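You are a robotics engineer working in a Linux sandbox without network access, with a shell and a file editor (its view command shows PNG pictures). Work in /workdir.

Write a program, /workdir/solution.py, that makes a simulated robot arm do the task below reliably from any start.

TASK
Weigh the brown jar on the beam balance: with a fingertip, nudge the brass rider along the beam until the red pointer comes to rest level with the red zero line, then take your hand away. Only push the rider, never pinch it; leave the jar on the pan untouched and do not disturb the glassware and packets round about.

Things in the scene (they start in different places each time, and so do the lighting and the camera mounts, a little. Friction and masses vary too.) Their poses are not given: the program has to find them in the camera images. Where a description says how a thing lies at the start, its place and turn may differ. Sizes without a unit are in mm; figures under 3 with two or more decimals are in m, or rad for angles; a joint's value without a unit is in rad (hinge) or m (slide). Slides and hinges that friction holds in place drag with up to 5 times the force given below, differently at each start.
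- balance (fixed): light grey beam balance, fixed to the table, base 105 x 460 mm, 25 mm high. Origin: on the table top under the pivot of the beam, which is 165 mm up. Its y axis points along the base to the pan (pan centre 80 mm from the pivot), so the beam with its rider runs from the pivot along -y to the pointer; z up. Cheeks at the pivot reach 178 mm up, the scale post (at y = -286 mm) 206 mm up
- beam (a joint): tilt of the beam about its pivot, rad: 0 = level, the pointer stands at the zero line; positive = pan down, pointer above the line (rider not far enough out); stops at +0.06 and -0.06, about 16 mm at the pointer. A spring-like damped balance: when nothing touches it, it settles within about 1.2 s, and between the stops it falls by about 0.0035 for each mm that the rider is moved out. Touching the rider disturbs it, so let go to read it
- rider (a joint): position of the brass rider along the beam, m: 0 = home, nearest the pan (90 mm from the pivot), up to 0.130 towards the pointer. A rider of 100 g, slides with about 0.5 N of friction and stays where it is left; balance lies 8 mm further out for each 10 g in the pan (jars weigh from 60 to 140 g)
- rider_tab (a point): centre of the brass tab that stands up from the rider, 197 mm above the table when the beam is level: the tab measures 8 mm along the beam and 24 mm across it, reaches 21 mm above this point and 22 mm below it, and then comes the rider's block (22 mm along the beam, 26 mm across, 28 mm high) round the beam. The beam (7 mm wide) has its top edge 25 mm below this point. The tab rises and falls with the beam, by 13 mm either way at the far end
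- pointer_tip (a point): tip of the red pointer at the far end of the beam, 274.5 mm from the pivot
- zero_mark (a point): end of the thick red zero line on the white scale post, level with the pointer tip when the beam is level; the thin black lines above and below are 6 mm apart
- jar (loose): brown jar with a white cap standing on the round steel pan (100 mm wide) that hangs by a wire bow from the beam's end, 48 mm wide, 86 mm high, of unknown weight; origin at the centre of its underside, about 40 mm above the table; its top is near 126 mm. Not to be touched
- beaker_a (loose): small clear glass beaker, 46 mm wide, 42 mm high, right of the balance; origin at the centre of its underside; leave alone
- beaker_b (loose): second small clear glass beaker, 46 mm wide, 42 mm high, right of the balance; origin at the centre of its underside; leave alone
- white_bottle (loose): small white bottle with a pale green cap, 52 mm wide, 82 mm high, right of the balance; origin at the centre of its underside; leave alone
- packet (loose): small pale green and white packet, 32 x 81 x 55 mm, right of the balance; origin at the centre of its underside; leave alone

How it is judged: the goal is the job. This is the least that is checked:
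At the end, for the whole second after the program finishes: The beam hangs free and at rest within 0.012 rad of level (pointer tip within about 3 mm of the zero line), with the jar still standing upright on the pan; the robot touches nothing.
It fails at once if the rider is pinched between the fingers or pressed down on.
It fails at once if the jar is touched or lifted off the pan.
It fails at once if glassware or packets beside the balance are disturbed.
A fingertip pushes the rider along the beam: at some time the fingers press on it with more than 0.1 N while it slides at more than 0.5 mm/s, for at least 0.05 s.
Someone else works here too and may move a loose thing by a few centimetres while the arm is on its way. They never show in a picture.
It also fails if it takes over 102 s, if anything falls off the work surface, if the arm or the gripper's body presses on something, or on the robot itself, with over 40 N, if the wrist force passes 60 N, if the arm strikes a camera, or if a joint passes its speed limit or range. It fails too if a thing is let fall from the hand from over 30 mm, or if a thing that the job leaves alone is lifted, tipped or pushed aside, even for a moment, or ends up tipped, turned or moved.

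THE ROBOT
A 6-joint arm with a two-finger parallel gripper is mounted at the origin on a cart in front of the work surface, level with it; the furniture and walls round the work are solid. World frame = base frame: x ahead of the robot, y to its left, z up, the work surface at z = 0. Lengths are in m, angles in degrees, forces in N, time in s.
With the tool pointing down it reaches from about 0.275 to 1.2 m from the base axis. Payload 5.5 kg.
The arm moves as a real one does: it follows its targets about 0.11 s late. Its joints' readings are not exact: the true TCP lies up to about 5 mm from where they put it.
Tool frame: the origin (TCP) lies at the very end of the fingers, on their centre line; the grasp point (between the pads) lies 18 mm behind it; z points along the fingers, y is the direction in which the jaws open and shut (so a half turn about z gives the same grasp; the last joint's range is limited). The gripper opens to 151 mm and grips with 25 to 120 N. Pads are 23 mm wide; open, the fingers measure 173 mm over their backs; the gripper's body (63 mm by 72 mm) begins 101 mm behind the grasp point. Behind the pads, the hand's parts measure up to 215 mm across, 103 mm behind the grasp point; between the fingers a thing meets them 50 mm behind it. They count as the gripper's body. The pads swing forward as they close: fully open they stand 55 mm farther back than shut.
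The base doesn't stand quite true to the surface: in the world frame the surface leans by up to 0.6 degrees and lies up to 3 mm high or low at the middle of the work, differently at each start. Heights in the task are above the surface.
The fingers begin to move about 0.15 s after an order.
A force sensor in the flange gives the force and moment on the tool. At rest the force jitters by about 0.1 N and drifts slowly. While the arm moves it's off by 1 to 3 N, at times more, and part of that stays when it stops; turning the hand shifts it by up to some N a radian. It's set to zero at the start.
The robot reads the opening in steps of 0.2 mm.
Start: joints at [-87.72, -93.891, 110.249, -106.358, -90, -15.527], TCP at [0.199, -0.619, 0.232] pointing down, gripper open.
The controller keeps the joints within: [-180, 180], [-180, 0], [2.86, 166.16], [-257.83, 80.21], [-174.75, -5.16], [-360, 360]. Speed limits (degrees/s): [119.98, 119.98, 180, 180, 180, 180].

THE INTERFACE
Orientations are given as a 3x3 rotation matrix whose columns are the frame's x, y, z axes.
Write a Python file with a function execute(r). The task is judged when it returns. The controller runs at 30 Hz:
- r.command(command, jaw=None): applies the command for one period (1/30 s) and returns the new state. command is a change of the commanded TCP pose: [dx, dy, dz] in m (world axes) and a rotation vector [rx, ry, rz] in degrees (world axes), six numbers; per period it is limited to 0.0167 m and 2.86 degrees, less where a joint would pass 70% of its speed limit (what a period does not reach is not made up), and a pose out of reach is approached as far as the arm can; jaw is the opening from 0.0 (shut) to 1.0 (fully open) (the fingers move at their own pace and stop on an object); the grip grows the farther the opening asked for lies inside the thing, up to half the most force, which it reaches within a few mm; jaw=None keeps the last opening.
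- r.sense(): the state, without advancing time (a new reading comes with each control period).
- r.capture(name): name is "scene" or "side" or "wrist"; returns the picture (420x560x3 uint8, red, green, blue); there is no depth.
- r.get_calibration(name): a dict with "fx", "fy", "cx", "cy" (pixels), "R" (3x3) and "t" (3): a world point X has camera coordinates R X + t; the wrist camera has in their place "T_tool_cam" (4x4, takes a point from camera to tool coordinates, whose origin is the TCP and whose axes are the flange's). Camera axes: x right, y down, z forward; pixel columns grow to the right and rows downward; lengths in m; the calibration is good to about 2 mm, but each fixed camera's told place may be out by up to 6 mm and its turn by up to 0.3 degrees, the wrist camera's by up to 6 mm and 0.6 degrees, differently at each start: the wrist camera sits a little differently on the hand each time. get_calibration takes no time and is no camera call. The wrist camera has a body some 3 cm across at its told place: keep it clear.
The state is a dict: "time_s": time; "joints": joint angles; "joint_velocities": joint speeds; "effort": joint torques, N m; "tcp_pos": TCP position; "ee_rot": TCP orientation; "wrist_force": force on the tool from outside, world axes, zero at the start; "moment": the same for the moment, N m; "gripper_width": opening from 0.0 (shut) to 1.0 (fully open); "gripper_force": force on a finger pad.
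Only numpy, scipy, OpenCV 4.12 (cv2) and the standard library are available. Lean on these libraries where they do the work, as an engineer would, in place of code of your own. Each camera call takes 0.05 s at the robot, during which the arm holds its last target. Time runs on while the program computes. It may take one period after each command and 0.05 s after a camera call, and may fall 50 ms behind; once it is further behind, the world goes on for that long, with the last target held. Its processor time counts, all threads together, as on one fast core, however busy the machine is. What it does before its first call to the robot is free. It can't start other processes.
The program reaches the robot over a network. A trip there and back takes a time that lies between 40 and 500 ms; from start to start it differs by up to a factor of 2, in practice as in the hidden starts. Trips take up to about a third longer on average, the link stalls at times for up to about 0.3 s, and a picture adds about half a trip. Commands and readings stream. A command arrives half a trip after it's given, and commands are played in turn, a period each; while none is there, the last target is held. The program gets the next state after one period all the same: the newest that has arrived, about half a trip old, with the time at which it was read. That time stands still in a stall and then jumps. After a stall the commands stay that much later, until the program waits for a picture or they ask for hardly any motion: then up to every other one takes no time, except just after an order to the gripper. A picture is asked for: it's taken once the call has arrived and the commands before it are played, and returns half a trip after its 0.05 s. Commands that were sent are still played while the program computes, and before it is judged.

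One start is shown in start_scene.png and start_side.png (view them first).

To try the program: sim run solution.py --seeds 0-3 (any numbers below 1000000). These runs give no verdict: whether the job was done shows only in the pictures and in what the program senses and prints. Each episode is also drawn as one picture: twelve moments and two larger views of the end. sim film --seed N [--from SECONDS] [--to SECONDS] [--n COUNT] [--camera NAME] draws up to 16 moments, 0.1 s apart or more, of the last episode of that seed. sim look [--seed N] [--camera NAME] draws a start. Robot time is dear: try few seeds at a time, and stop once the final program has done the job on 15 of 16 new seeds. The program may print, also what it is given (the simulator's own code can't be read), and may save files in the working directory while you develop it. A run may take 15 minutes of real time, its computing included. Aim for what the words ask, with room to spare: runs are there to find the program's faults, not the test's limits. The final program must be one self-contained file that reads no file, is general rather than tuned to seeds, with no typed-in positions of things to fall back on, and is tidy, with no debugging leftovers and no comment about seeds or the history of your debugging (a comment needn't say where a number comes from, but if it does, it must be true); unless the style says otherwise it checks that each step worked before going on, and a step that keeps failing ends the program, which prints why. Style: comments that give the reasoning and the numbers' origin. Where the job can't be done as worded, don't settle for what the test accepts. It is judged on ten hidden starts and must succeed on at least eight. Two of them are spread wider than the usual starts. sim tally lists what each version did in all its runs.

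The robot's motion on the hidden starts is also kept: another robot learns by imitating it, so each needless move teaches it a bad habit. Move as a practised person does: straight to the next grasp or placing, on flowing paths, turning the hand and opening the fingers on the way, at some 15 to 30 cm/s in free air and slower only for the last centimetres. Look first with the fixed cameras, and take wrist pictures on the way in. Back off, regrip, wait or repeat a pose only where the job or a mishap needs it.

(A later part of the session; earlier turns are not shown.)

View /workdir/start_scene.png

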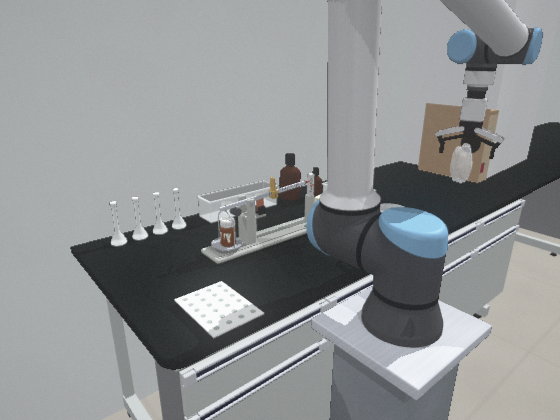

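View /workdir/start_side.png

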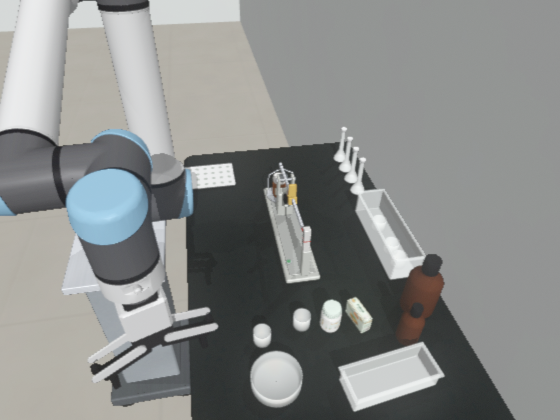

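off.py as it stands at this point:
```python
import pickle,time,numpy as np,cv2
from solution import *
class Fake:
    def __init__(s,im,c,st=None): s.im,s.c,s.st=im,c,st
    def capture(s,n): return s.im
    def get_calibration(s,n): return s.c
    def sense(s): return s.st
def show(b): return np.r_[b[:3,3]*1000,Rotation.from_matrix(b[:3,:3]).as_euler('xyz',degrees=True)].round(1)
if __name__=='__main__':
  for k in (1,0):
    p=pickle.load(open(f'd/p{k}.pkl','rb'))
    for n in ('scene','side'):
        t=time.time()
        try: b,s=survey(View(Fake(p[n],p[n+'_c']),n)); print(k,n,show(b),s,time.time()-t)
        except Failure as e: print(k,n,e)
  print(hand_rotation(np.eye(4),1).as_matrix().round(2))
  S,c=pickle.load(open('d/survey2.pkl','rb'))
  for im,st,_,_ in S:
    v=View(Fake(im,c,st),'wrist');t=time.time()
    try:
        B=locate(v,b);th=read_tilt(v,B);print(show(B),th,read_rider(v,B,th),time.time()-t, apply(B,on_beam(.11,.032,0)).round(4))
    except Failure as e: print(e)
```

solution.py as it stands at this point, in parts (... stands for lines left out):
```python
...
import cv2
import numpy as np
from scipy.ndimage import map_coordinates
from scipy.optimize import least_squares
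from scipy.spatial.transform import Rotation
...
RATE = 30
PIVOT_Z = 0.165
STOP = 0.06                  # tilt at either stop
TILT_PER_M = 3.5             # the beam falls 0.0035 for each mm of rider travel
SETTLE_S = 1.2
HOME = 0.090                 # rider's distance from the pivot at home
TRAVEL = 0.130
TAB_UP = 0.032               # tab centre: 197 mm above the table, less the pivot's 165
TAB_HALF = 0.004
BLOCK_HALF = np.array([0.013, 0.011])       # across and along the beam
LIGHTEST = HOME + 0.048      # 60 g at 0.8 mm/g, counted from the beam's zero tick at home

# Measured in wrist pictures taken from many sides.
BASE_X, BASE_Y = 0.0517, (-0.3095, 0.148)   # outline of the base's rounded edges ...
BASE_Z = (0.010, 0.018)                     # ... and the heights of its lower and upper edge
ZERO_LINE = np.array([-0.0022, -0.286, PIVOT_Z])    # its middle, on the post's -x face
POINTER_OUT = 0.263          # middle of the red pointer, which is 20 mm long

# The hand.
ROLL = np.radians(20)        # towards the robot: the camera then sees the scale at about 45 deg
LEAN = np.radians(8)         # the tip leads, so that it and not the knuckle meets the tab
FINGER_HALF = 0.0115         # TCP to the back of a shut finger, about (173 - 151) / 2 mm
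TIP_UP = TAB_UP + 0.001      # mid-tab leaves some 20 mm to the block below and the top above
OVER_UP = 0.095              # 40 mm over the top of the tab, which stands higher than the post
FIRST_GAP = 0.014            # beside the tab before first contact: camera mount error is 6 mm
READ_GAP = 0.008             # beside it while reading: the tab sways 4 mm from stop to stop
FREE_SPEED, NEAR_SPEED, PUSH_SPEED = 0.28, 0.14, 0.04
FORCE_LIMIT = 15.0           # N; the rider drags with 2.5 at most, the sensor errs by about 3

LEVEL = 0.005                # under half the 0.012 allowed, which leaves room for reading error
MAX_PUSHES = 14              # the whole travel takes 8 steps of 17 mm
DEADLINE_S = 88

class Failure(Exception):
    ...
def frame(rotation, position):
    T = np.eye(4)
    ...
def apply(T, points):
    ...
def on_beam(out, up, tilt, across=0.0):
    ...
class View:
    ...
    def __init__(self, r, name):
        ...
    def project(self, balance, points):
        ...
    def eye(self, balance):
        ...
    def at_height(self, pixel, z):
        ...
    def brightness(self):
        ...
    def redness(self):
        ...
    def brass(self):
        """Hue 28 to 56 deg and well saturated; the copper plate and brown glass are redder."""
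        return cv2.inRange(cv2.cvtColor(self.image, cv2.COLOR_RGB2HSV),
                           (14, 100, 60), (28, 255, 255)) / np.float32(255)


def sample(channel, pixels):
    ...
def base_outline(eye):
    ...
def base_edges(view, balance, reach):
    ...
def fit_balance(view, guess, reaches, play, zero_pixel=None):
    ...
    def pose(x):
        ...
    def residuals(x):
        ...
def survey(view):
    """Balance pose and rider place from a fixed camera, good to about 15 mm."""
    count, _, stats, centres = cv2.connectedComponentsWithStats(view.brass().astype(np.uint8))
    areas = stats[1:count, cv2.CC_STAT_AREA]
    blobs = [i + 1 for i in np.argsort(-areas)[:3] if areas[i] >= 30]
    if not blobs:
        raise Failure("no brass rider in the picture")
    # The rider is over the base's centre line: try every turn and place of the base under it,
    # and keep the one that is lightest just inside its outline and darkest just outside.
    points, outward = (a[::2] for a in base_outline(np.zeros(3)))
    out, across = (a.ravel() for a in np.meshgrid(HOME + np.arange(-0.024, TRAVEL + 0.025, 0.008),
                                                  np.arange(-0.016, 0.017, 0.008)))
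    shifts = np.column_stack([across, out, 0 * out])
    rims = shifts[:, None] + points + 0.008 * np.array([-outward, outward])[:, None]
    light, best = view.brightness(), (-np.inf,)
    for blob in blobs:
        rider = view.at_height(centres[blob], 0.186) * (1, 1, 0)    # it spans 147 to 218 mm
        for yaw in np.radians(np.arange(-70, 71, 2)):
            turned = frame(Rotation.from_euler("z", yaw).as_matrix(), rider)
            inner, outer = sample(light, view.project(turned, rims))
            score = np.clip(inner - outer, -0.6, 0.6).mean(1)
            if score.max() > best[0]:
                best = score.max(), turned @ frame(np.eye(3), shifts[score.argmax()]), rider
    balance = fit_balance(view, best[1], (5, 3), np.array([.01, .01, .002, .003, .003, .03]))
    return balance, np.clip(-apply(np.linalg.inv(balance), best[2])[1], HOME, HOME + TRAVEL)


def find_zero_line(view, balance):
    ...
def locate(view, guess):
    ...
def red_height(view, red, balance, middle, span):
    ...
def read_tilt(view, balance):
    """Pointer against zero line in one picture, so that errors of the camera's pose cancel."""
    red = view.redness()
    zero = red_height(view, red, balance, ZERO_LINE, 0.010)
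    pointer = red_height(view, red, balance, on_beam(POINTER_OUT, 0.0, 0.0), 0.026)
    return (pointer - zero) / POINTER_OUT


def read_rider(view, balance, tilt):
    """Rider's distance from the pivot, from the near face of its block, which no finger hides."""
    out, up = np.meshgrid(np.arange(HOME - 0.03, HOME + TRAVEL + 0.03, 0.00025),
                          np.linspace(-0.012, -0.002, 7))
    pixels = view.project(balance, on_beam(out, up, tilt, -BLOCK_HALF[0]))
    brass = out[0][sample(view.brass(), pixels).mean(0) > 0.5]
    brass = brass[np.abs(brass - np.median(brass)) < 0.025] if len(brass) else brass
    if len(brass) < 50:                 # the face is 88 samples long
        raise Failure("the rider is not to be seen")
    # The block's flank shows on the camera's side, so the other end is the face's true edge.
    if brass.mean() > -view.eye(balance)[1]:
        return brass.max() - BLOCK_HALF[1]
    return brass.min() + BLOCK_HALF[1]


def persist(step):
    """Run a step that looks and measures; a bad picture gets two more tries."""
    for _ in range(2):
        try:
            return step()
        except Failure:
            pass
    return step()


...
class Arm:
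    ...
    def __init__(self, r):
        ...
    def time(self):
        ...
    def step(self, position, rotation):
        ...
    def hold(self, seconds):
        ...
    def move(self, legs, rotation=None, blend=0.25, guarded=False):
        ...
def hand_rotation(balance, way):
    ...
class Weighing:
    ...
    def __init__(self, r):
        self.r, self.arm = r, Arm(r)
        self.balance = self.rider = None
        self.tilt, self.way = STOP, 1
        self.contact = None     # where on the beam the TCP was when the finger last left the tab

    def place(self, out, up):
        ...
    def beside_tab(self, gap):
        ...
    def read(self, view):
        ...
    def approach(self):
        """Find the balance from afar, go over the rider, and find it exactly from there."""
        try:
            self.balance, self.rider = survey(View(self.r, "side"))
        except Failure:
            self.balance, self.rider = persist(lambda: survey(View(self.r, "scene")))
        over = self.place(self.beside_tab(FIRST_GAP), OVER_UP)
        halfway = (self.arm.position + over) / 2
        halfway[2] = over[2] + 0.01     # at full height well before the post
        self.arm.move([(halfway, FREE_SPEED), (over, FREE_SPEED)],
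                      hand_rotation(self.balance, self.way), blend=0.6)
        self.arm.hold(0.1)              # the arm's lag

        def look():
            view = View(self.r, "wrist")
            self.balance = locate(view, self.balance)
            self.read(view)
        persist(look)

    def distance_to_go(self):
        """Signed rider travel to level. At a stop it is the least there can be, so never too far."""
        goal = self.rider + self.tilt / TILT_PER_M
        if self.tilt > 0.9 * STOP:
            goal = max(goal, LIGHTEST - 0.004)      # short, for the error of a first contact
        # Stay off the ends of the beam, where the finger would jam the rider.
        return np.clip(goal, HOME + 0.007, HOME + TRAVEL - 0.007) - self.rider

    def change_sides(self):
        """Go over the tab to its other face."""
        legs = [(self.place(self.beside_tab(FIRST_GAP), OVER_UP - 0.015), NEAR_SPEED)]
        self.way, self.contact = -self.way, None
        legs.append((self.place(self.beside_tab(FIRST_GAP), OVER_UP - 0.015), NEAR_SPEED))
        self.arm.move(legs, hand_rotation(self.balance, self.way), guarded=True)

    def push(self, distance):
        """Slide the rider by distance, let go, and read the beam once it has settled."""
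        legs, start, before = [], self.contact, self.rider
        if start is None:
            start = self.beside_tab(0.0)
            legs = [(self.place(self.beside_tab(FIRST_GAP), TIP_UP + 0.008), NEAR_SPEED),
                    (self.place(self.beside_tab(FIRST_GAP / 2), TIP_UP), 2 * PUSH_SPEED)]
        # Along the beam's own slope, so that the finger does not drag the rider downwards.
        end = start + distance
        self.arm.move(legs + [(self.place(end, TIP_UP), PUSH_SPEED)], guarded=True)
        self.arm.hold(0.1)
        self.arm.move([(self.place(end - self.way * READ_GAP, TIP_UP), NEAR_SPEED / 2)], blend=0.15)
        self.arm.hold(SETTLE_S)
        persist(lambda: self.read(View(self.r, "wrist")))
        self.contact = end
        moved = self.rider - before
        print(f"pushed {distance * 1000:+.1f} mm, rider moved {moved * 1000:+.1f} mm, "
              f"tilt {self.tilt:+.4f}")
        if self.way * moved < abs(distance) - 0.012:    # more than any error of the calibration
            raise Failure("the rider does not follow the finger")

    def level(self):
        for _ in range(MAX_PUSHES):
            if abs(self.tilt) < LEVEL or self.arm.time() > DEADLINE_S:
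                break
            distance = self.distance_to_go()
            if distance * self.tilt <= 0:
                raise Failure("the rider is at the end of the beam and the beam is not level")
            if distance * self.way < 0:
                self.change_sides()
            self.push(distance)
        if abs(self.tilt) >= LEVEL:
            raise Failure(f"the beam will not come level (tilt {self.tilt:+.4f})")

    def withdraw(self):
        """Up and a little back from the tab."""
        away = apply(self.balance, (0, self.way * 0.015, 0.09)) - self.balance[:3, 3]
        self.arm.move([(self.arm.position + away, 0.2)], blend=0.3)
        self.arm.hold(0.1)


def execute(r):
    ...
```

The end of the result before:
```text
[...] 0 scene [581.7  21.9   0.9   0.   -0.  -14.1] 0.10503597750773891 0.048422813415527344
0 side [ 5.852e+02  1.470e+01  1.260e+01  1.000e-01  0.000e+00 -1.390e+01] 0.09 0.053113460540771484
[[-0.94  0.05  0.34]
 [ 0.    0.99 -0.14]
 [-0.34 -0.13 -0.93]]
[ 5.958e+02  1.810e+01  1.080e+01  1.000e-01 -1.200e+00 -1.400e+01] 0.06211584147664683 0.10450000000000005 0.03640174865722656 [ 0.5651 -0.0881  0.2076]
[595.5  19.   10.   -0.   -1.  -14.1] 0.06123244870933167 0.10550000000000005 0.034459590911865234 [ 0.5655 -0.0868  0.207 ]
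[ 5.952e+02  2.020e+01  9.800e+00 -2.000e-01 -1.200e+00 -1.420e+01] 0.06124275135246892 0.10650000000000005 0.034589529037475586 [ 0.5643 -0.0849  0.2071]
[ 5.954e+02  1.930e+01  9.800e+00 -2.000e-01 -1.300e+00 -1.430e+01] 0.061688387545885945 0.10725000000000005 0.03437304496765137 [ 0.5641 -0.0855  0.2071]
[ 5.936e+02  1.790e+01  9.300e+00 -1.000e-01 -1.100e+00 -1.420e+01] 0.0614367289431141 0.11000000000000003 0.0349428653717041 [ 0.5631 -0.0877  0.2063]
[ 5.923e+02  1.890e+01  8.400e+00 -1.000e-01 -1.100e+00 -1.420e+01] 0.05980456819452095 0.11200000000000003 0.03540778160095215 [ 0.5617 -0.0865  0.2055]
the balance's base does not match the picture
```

```bash
cd /workdir; python3 - <<'E'
s=open('solution.py').read()
a=s.index("def read_rider");b=s.index("def persist")
s=s[:a]+'''def read_rider(view, balance, tilt):
    """Rider's distance from the pivot: the dark index line on its block, which no finger hides."""
    out = np.arange(HOME - 0.03, HOME + TRAVEL + 0.03, 0.00025)
    up = np.linspace(-0.008, 0.002, 7)[:, None]
    pixels = view.project(balance, on_beam(out, up, tilt, -BLOCK_FACE))
    brass = sample(view.brass(), pixels).mean(0) > 0.5
    if brass.sum() < 50:                # the face is 88 samples long
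        raise Failure("the rider is not to be seen")
    # Darker than the face 2.5 mm to either side; an edge of the block is dark on one side only.
    light = sample(view.rgb[0], pixels).mean(0)
    dip = np.minimum(np.roll(light, 10), np.roll(light, -10)) - light
    return out[np.argmax(dip * (np.abs(out - np.median(out[brass])) < 0.009))]


'''+s[b:]
s=s.replace("BLOCK_HALF = np.array([0.013, 0.011])       # across and along the beam","BLOCK_FACE = 0.013           # the rider's block is 26 mm across")
s=s.replace("[.01, .01, .002, .003, .003, .03]","[.01, .01, .001, .003, .003, .03]")
open('solution.py','w').write(s)
E
python3 off.py
cat > tail.py <<'E'

import pickle,os,time
_execute=execute
class Rec:
    def __init__(s,r): s.r=r;s.shots=[];s.log=[]
    def capture(s,n):
        im=s.r.capture(n);s.shots.append((n,im,s.r.get_calibration(n),s.r.sense()));return im
    def command(s,c,jaw=None):
        st=s.r.command(c,jaw=jaw);s.log.append((c,st));return st
    def __getattr__(s,k): return getattr(s.r,k)
_read=Weighing.read
def _r(self,v):
    _read(self,v);global JOB;JOB=self
    print('  t=%.2f rider %.1f raw tilt %.4f'%(self.arm.time(),(self.rider-HOME)*1e3,read_tilt(v,self.balance)), 'pose',(self.balance[:3,3]*1e3).round(), np.round(Rotation.from_matrix(self.balance[:3,:3]).as_euler('xyz',degrees=True),1))
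Weighing.read=_r
def execute(r):
    r=Rec(r)
    try: _execute(r)
    finally:
        try:
            for i in range(20): r.command(np.zeros(6))
            v=View(r,'wrist');print('  FINAL tilt %.4f'%read_tilt(v,JOB.balance),'joints max',np.max([l[1]['joints'] for l in r.log],0).round())
        finally: pickle.dump((r.shots,r.log),open('/workdir/d/run%d.pkl'%time.time_ns(),'wb'))
E
cat > burst.py <<'E'
_hold=Arm.hold
def _h(self,sec):
    try: JOB
    except NameError: return _hold(self,sec)
    t0=self.time();o=[]
    for i in range(7 if sec>1 else 1):
        v=View(self.r,'wrist');th=read_tilt(v,JOB.balance);o.append('%.2f:%.4f'%(self.time()-t0,th))
    print('    ',sec,o,self.r.sense()['wrist_force'].round(1))
Arm.hold=_h
E
cat solution.py tail.py burst.py > dev.py; sim run dev.py --seeds 0-1
```

```text
1 scene [ 5.504e+02  3.900e+01  3.000e-01 -0.000e+00 -0.000e+00  1.280e+01] 0.11888328835433766 0.06014657020568848
1 side [ 5.581e+02  2.410e+01  3.000e-01  1.000e-01 -0.000e+00  1.290e+01] 0.1090478854235383 0.05601644515991211
0 scene [ 5.831e+02  2.120e+01  2.000e-01  0.000e+00 -0.000e+00 -1.400e+01] 0.1046633314894268 0.05434107780456543
0 side [ 5.879e+02  2.500e+01  8.000e-01  2.000e-01  0.000e+00 -1.380e+01] 0.09808824999936494 0.053728342056274414
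[[-0.94  0.05  0.34]
 [ 0.    0.99 -0.14]
 [-0.34 -0.13 -0.93]]
[ 5.958e+02  1.810e+01  1.080e+01  1.000e-01 -1.200e+00 -1.400e+01] 0.062114554154350625 0.10550000000000004 0.03486466407775879 [ 0.5651 -0.0879  0.2076]
[ 5.957e+02  1.920e+01  9.800e+00 -2.000e-01 -1.100e+00 -1.410e+01] 0.06122588090394583 0.10675000000000004 0.04777979850769043 [ 0.5653 -0.0859  0.2072]
[ 5.953e+02  2.020e+01  9.700e+00 -2.000e-01 -1.200e+00 -1.420e+01] 0.061238656038809965 0.10725000000000004 0.029426097869873047 [ 0.5643 -0.0847  0.2071]
[ 5.954e+02  1.910e+01  9.600e+00 -2.000e-01 -1.300e+00 -1.430e+01] 0.061771630150361405 0.10775000000000004 0.028217315673828125 [ 0.5642 -0.0856  0.207 ]
[ 5.936e+02  1.790e+01  9.200e+00 -1.000e-01 -1.100e+00 -1.410e+01] 0.061520130139752036 0.10850000000000004 0.029782772064208984 [ 0.5631 -0.0877  0.2062]
[ 5.924e+02  1.890e+01  8.300e+00 -1.000e-01 -1.100e+00 -1.420e+01] 0.059788177308258895 0.10975000000000004 0.036423683166503906 [ 0.5618 -0.0865  0.2055]
the balance's base does not match the picture
seed 0: ran (17.43 s, 0.12 s of it while the program computed)
  peaks (forces smoothed over 0.04 s; joint_speed as a share of its limit): {'wrist_N': 2.76, 'joint_speed': 0.54}
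  printed:
      t=3.71 rider 17.5 raw tilt 0.0599 pose [596.  18.  10.] [ -0.3  -1.  -14.2]
         0.1 ['0.27:0.0610'] [  5.9 -12.8   1.7]
         1.2 ['0.25:0.0534', '0.49:0.0396', '0.75:0.0360', '1.01:0.0351', '1.27:0.0347', '1.55:0.0349', '1.79:0.0349'] [  4.6 -14.6   3. ]
      t=7.82 rider 40.8 raw tilt 0.0350 pose [596.  18.  10.] [ -0.3  -1.  -14.2]
    pushed +26.5 mm, rider moved +23.3 mm, tilt +0.0350
         0.1 ['0.25:0.0242'] [  5.5 -12.5   2.3]
         1.2 ['0.25:0.0194', '0.53:0.0076', '0.77:0.0061', '1.03:0.0054', '1.27:0.0052', '1.54:0.0056', '1.79:0.0053'] [  4.6 -14.8   3.3]
      t=11.07 rider 50.0 raw tilt 0.0050 pose [596.  18.  10.] [ -0.3  -1.  -14.2]
    pushed +10.0 mm, rider moved +9.3 mm, tilt +0.0050
         0.1 ['0.28:-0.0012'] [  5.5 -12.6   2.4]
         1.2 ['0.23:0.0000', '0.51:0.0006', '0.78:0.0003', '1.03:0.0006', '1.26:0.0004', '1.49:-0.0007', '1.75:0.0007'] [  4.4 -14.7   3.3]
      t=14.08 rider 51.5 raw tilt 0.0005 pose [596.  18.  10.] [ -0.3  -1.  -14.2]
    pushed +1.4 mm, rider moved +1.5 mm, tilt +0.0005
    level: the jar weighs about 64 g
         0.1 ['0.27:-0.0018'] [  4.2 -14.4   3.4]
      FINAL tilt -0.0014 joints max [ -16.  -94.  134. -101.  -78.  178.]
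seed 1: ran (15.93 s, 0.05 s of it while the program computed)
  peaks (forces smoothed over 0.04 s; joint_speed as a share of its limit): {'wrist_N': 1.98, 'joint_speed': 0.46}
  printed:
      t=3.53 rider 15.5 raw tilt 0.0592 pose [560.  17.  10.] [ 1.3 -0.3 13.2]
         0.1 ['0.22:0.0515'] [-11.3   3.1  -2.3]
         1.2 ['0.22:0.0590', '0.39:0.0593', '0.61:0.0591', '0.82:0.0594', '0.99:0.0592', '1.20:0.0592', '1.39:0.0595'] [-10.2   1.7  -1.9]
      t=7.17 rider 47.0 raw tilt 0.0595 pose [560.  17.  10.] [ 1.3 -0.3 13.2]
    pushed +28.5 mm, rider moved +31.5 mm, tilt +0.0595
         0.1 ['0.19:0.0563'] [-10.9   3.4  -2.6]
         1.2 ['0.22:0.0485', '0.40:0.0394', '0.58:0.0346', '0.78:0.0345', '0.98:0.0340', '1.18:0.0336', '1.36:0.0338'] [-10.1   1.9  -2. ]
      t=10.04 rider 64.5 raw tilt 0.0339 pose [560.  17.  10.] [ 1.3 -0.3 13.2]
    pushed +17.0 mm, rider moved +17.5 mm, tilt +0.0339
         0.1 ['0.22:0.0211'] [-10.5   3.2  -2.3]
         1.2 ['0.20:0.0149', '0.40:0.0065', '0.58:0.0039', '0.79:0.0033', '0.99:0.0031', '1.18:0.0027', '1.36:0.0030'] [-9.7  1.7 -1.9]
      t=12.76 rider 73.5 raw tilt 0.0029 pose [560.  17.  10.] [ 1.3 -0.3 13.2]
    pushed +9.7 mm, rider moved +9.0 mm, tilt +0.0029
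    level: the jar weighs about 92 g
         0.1 ['0.22:0.0002'] [-10.    2.2  -2.1]
      FINAL tilt 0.0019 joints max [-27. -94. 134. -99. -76. 143.]
seed 0 drawn, picture: /workdir/pics/film_6_0.png
seed 1 drawn, picture: /workdir/pics/film_6_1.png
2 run
```

View /workdir/pics/film_6_1.png

```bash
cd /workdir; python3 -c "
import pickle,cv2,numpy as np,glob
R=[]
for f in sorted(glob.glob('d/run*'))[-2:]:
    S,L=pickle.load(open(f,'rb'))
    R.append(np.hstack([cv2.resize(S[i][1][130:290,190:370],None,fx=2.5,fy=2.5) for i in (3,11,20,21)]))
    R.append(np.hstack([cv2.resize(S[i][1],(450,338)) for i in (2,3,-3,-1)]))
cv2.imwrite('v.png',np.vstack(R)[...,::-1])"
```

View /workdir/v.png

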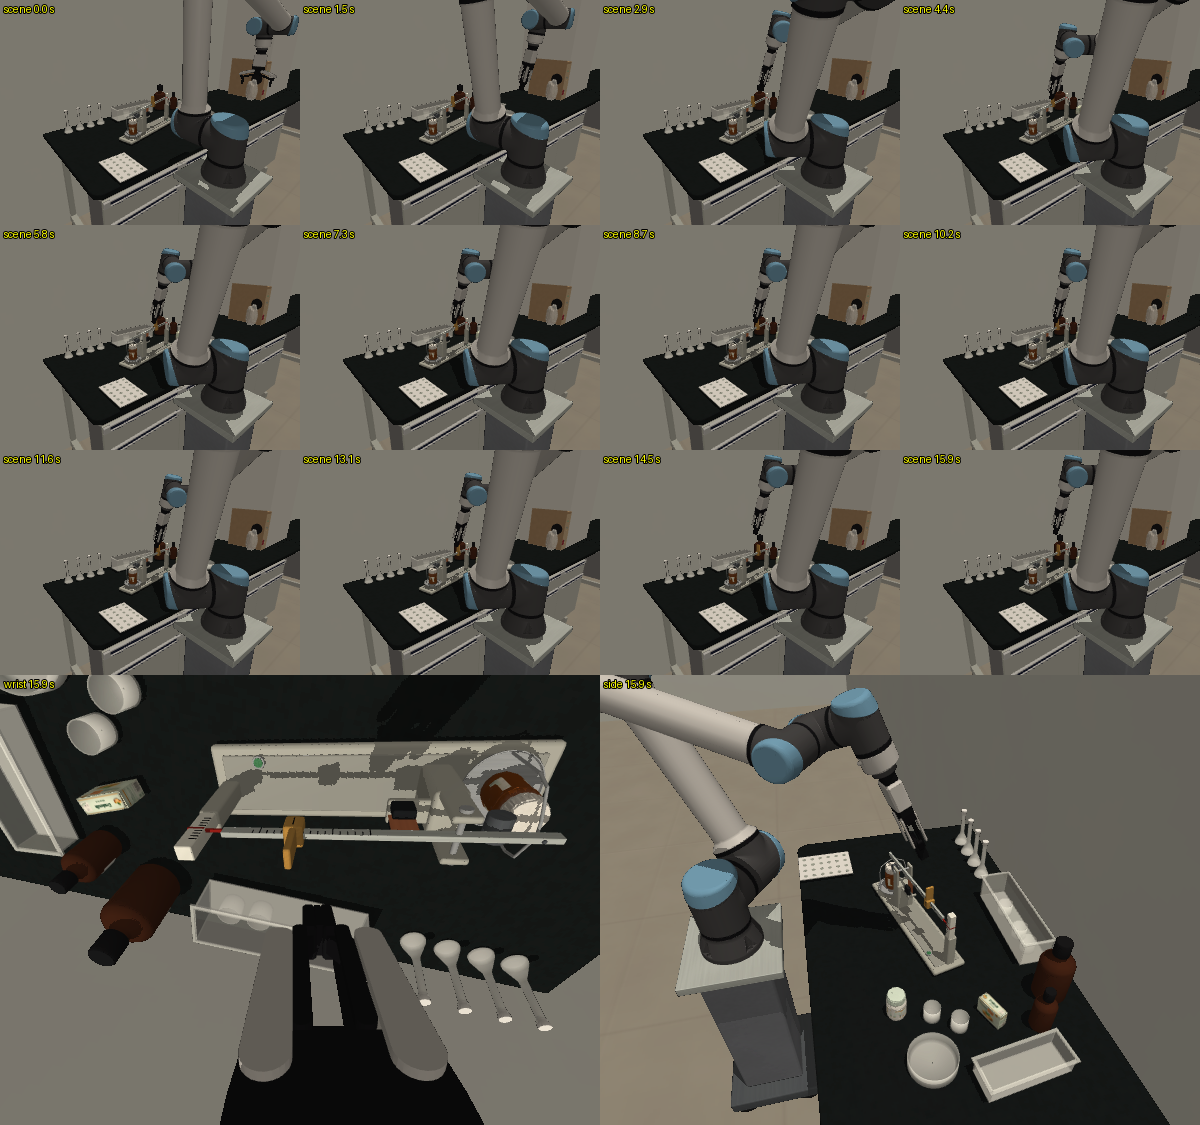

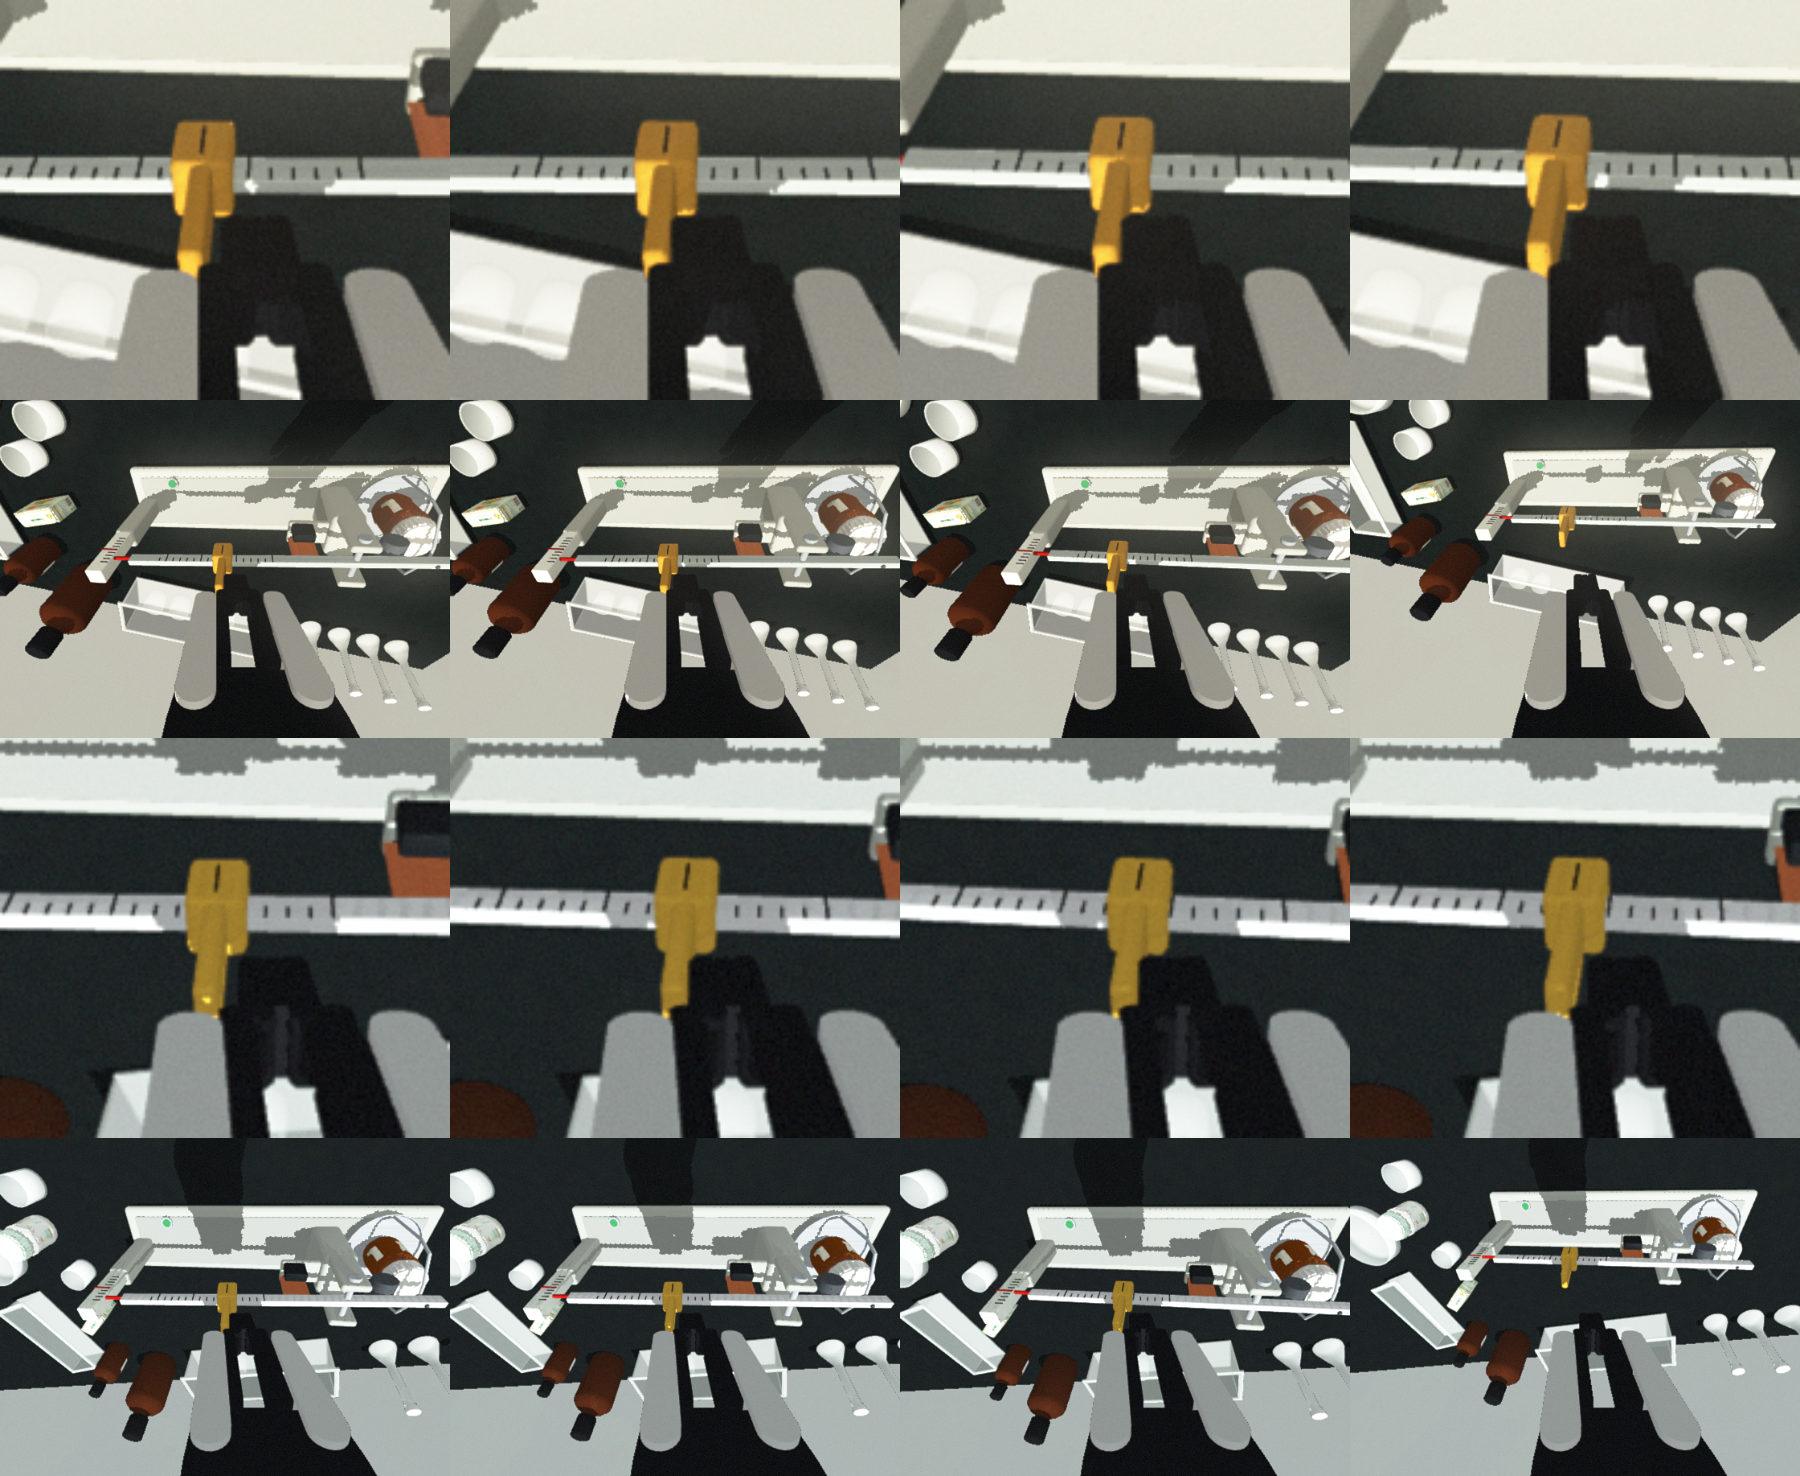

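```bash
cd /workdir; python3 - <<'E'
s=open('solution.py').read()
a=s.index("    def distance_to_go");b=s.index("    def level(")
s=s[:a]+'''    def distance_to_go(self):
        """Signed rider travel to level. At a stop it is the least there can be, so never too far."""
        goal = self.rider + self.tilt / TILT_PER_M + np.sign(self.tilt) * GIVE
        if self.tilt > 0.9 * STOP:
            goal = max(goal, LIGHTEST)
        # Stay off the ends of the beam, where the finger would jam the rider.
        return np.clip(goal, HOME + 0.005, HOME + TRAVEL - 0.005) - self.rider

    def change_sides(self):
        """Go over the tab to its other face."""
        if self.contact is not None:    # 1 mm more than the widths, to err on the short side
            self.contact += self.way * (2 * (TAB_HALF + FINGER_HALF) + 0.001)
        legs = [(self.place(self.beside_tab(FIRST_GAP), HOP_UP), NEAR_SPEED)]
        self.way, self.lowered = -self.way, False
        legs.append((self.place(self.beside_tab(FIRST_GAP), HOP_UP), NEAR_SPEED))
        self.arm.move(legs, hand_rotation(self.balance, self.way), guarded=True)

    def push(self, distance):
        """Slide the rider by distance, let go, and read the beam once it has settled.

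        Only the first contact rests on the camera's calibration, and is aimed 3 mm short. After
        that the rider is where the finger left it, which the arm repeats far more exactly.
        """
        if self.contact is None:
            self.contact = self.beside_tab(0.003)
        legs, before = [], self.rider
        if not self.lowered:
            legs = [(self.place(self.beside_tab(FIRST_GAP), TIP_UP + 0.008), NEAR_SPEED),
                    (self.place(self.beside_tab(FIRST_GAP - 0.004), TIP_UP), 2 * PUSH_SPEED)]
        self.contact, self.lowered = self.contact + distance, True
        # Along the beam's own slope, so that the finger does not drag the rider downwards.
        self.arm.move(legs + [(self.place(self.contact, TIP_UP), PUSH_SPEED)], guarded=True)
        self.arm.hold(LAG_S)
        clear = self.place(self.contact - self.way * READ_GAP, TIP_UP)
        self.arm.move([(clear, NEAR_SPEED / 2)], blend=0.15)
        self.arm.hold(SETTLE_S - 0.2)   # the beam has been free since the finger began to leave
        persist(lambda: self.read(View(self.r, "wrist")))
        moved = self.rider - before
        print(f"pushed {distance * 1000:+.1f} mm, rider moved {moved * 1000:+.1f} mm, "
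              f"tilt {self.tilt:+.4f}")
        if self.way * moved < abs(distance) - 0.014:    # more than a first contact can fall short
            raise Failure("the rider does not follow the finger")

'''+s[b:]
s=s.replace("finger last left the tab\n","finger last left the tab\n        self.lowered = False    # the fingertip is down beside the tab\n")
s=s.replace("        self.arm.hold(0.1)              # the arm's lag\n","        self.arm.hold(LAG_S)\n")
s=s.replace("blend=0.3)\n        self.arm.hold(0.1)\n","blend=0.3)\n")
s=s.replace("RATE = 30\n","RATE = 30\nLAG_S = 0.1                  # the arm follows its targets about this late\n")
s=s.replace("FIRST_GAP = 0.014 ","HOP_UP = 0.080               # 27 mm over it, once the wrist camera has seen it\nFIRST_GAP = 0.014 ")
s=s.replace("FREE_SPEED, NEAR_SPEED,","GIVE = 0.0005                # the beam yields some 0.015 to a push, which tips the tab this far\nFREE_SPEED, NEAR_SPEED,",1)
s=s.replace("(14, 100, 60)","(13, 100, 60)").replace("Hue 28 to","Hue 26 to")
open('solution.py','w').write(s)
E
(cat solution.py tail.py; echo "LIGHTEST=HOME+0.118") > dev.py; sim run dev.py --seeds 1
```

```text
seed 1: ran (20.07 s, 0.05 s of it while the program computed)
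  peaks (forces smoothed over 0.04 s; joint_speed as a share of its limit): {'wrist_N': 2.26, 'joint_speed': 0.46}
  printed:
      t=3.53 rider 15.5 raw tilt 0.0592 pose [560.  17.  10.] [ 1.3 -0.3 13.2]
      t=8.55 rider 119.0 raw tilt -0.0677 pose [560.  17.  10.] [ 1.3 -0.3 13.2]
    pushed +102.5 mm, rider moved +103.5 mm, tilt -0.0600
      t=12.39 rider 104.5 raw tilt -0.0681 pose [560.  17.  10.] [ 1.3 -0.3 13.2]
    pushed -17.6 mm, rider moved -14.5 mm, tilt -0.0600
      t=14.83 rider 86.8 raw tilt -0.0383 pose [560.  17.  10.] [ 1.3 -0.3 13.2]
    pushed -17.6 mm, rider moved -17.8 mm, tilt -0.0383
      t=17.12 rider 76.3 raw tilt -0.0034 pose [560.  17.  10.] [ 1.3 -0.3 13.2]
    pushed -11.4 mm, rider moved -10.5 mm, tilt -0.0034
    level: the jar weighs about 95 g
      FINAL tilt -0.0049 joints max [-27. -94. 134. -99. -69. 143.]
seed 1 drawn, picture: /workdir/pics/film_7_1.png
1 run
```

```bash
cd /workdir; cat > t3.py <<'E'
from off import *
import glob,sys
S,L=pickle.load(open(sorted(glob.glob('d/run*'))[-1],'rb'))
V=[View(Fake(im,c,st),n) for n,im,c,st in S]
b,_=survey(V[0]);B=locate(V[1],b);o=[];o2=[]
for v in V[1:]:
    Y,Z=np.meshgrid(np.arange(-.30,-.24,.0002),np.arange(.205,.125,-.0002));uv=v.project(B,np.stack([Y*0-.0022,Y,Z],-1)).astype('f4')
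    o.append(cv2.remap(v.image,uv[...,0],uv[...,1],cv2.INTER_LINEAR))
    u=v.project(B,ZERO_LINE+[0,.012,0]).astype(int);o2.append(cv2.resize(v.image[u[1]-25:u[1]+25,u[0]-25:u[0]+25],(300,300),interpolation=0))
    red=v.redness();print(red_height(v,red,B,ZERO_LINE,.01),red_height(v,red,B,on_beam(POINTER_OUT,0.,0.),.026),v.eye(B).round(3))
    z=np.arange(-.03,.03,.0001);p=np.mean([sample(v.rgb[1],v.project(B,np.c_[z*0-.0022,z*0+y,z+.165])) for y in np.arange(-.285,-.278,.001)],0)
    from scipy.signal import find_peaks;from scipy.ndimage import gaussian_filter1d as g
    print((z[find_peaks(-g(p,6),prominence=8)[0]]*1e3).round(1))
cv2.imwrite('v.png',np.vstack([np.hstack(o),np.hstack(o2)])[...,::-1])
E
python3 t3.py
```

View /workdir/v.png

```text
0.00040366611395439015 0.015980021641536817 [-0.167 -0.041  0.434]
[-25.4 -13.2  -0. ]
-0.0011156615083464602 -0.018917845784252433 [-0.167 -0.159  0.386]
[-1.6]
-0.0027772545327922876 -0.020682553690240496 [-0.166 -0.257  0.359]
[-3.5]
-0.002532771977265946 -0.012594738408321744 [-0.166 -0.239  0.361]
[-3.3]
-0.0023036317285098137 -0.003201422198892997 [-0.166 -0.227  0.365]
[-3.2]
-0.0027235502390753823 -0.004013058562687661 [-0.166 -0.242  0.455]
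[-3.9]
```

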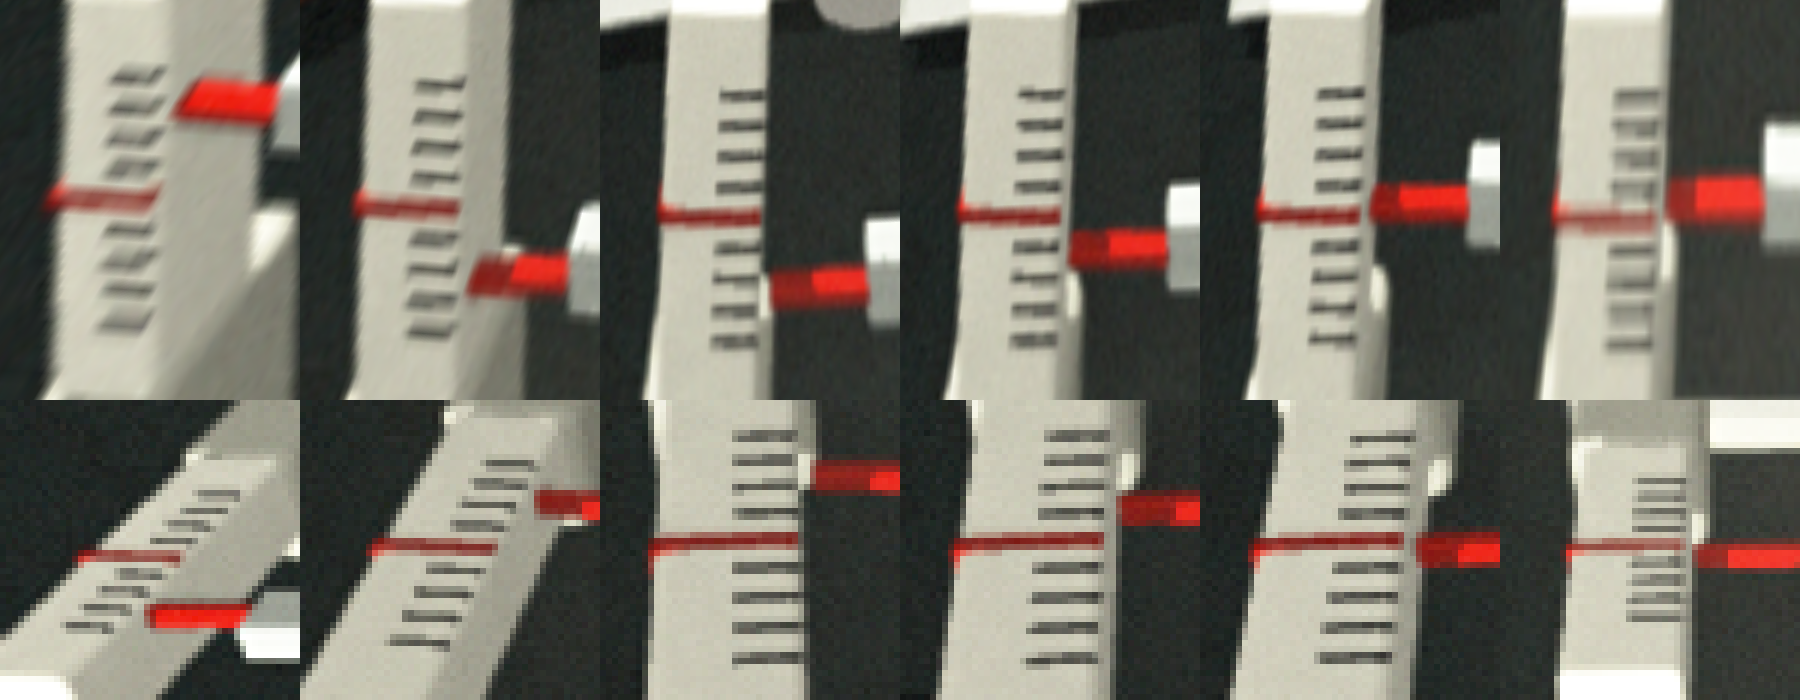

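```bash
cd /workdir; cat > t4.py <<'E'
from off import *
import glob,sys
o=[]
for f in sorted(glob.glob('d/run*'))[-3:]:
  S,L=pickle.load(open(f,'rb'))
  V=[View(Fake(im,c,st),n) for n,im,c,st in S[:2]];v=V[1]
  b,_=survey(V[0]);play=np.array([.01, .01, .006, .008, .008, .02]);R=fit_balance(v,b,(16,6),play);z=find_zero_line(v,R);B=locate(v,b)
  print(show(b),show(R),show(B),z,v.project(R,ZERO_LINE),v.project(B,ZERO_LINE))
  im=cv2.resize(v.image[:260],None,fx=3,fy=3,interpolation=cv2.INTER_CUBIC)
  def dot(u,c):
    for q in np.atleast_2d(u): cv2.circle(im,tuple(((q+.5)*3).astype(int)),2,c,-1)
  p,f,n=base_edges(v,B,3);dot(f,(0,255,0));dot(v.project(B,base_outline(v.eye(B))[0]),(255,0,255));dot(v.project(B,[ZERO_LINE,[0,0,.165]]),(0,0,255));dot(z,(0,255,255))
  print(((v.project(B,p)-f)*n).sum(1).round(1))
  o.append(im)
cv2.imwrite('v.png',np.vstack(o[-2:])[...,::-1])
E
python3 t4.py
```

View /workdir/v.png

```text
[ 5.58e+02  2.41e+01  3.00e-01  1.00e-01 -0.00e+00  1.29e+01] [ 5.607e+02  2.060e+01  5.800e+00 -1.000e-01 -2.000e-01  1.280e+01] [ 5.603e+02  1.730e+01  9.900e+00  1.300e+00 -3.000e-01  1.320e+01] [108.9760956 156.4501992] [113.33257326 157.32426851] [109.30083794 156.29541023]
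[ 0.   0.   0.2 -0.5 -0.2 -0.2  0.   0.2  0.2 -0.5 -0.2 -0.2  0.   0.
 -0.5  0.5 -0.2  0.   0.2  0.2 -0.5 -0.3  0.  -0.5 -0.3  0.3 -0.3  0.
  0.3  0.7  0.3 -3.   1.3  0.7  0.5  0.5  0.5  0.5 -0.3 -0.3 -0.3  0.
  0.2  0.3  0.5  0.8  0.5 -3. ]
[ 5.88e+02  2.49e+01  8.00e-01  2.00e-01  0.00e+00 -1.38e+01] [ 5.957e+02  1.780e+01  1.090e+01 -0.000e+00 -3.000e-01 -1.400e+01] [ 5.965e+02  1.840e+01  9.800e+00 -3.000e-01 -1.000e+00 -1.420e+01] [104.89166954 162.53548166] [104.33328796 164.22219787] [104.73857681 162.74548516]
[ 0.2  0.2 -0.5 -0.5  0.5  0.5 -0.2 -0.2 -0.2 -0.2 -0.2  0.   0.   0.
  0.   0.   0.2  0.2  0.2 -0.5  0.  -0.5 -0.2  0.   0.2 -0.2  0.  -0.5
 -0.2  0.2  0.5 -1.3 -2.8  3.   3.  -0.2 -0.3 -0.2 -0.2 -0.3  0.  -0.3
 -0.3  0.  -0.3  0.  -0.3  0.3  0.   0.   0.5]
[ 5.58e+02  2.41e+01  3.00e-01  1.00e-01 -0.00e+00  1.29e+01] [ 5.607e+02  2.060e+01  5.800e+00 -1.000e-01 -2.000e-01  1.280e+01] [ 5.603e+02  1.730e+01  9.900e+00  1.300e+00 -3.000e-01  1.320e+01] [108.9760956 156.4501992] [113.33257326 157.32426851] [109.30083794 156.29541023]
[ 0.   0.   0.2 -0.5 -0.2 -0.2  0.   0.2  0.2 -0.5 -0.2 -0.2  0.   0.
 -0.5  0.5 -0.2  0.   0.2  0.2 -0.5 -0.3  0.  -0.5 -0.3  0.3 -0.3  0.
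  0.3  0.7  0.3 -3.   1.3  0.7  0.5  0.5  0.5  0.5 -0.3 -0.3 -0.3  0.
  0.2  0.3  0.5  0.8  0.5 -3. ]
```

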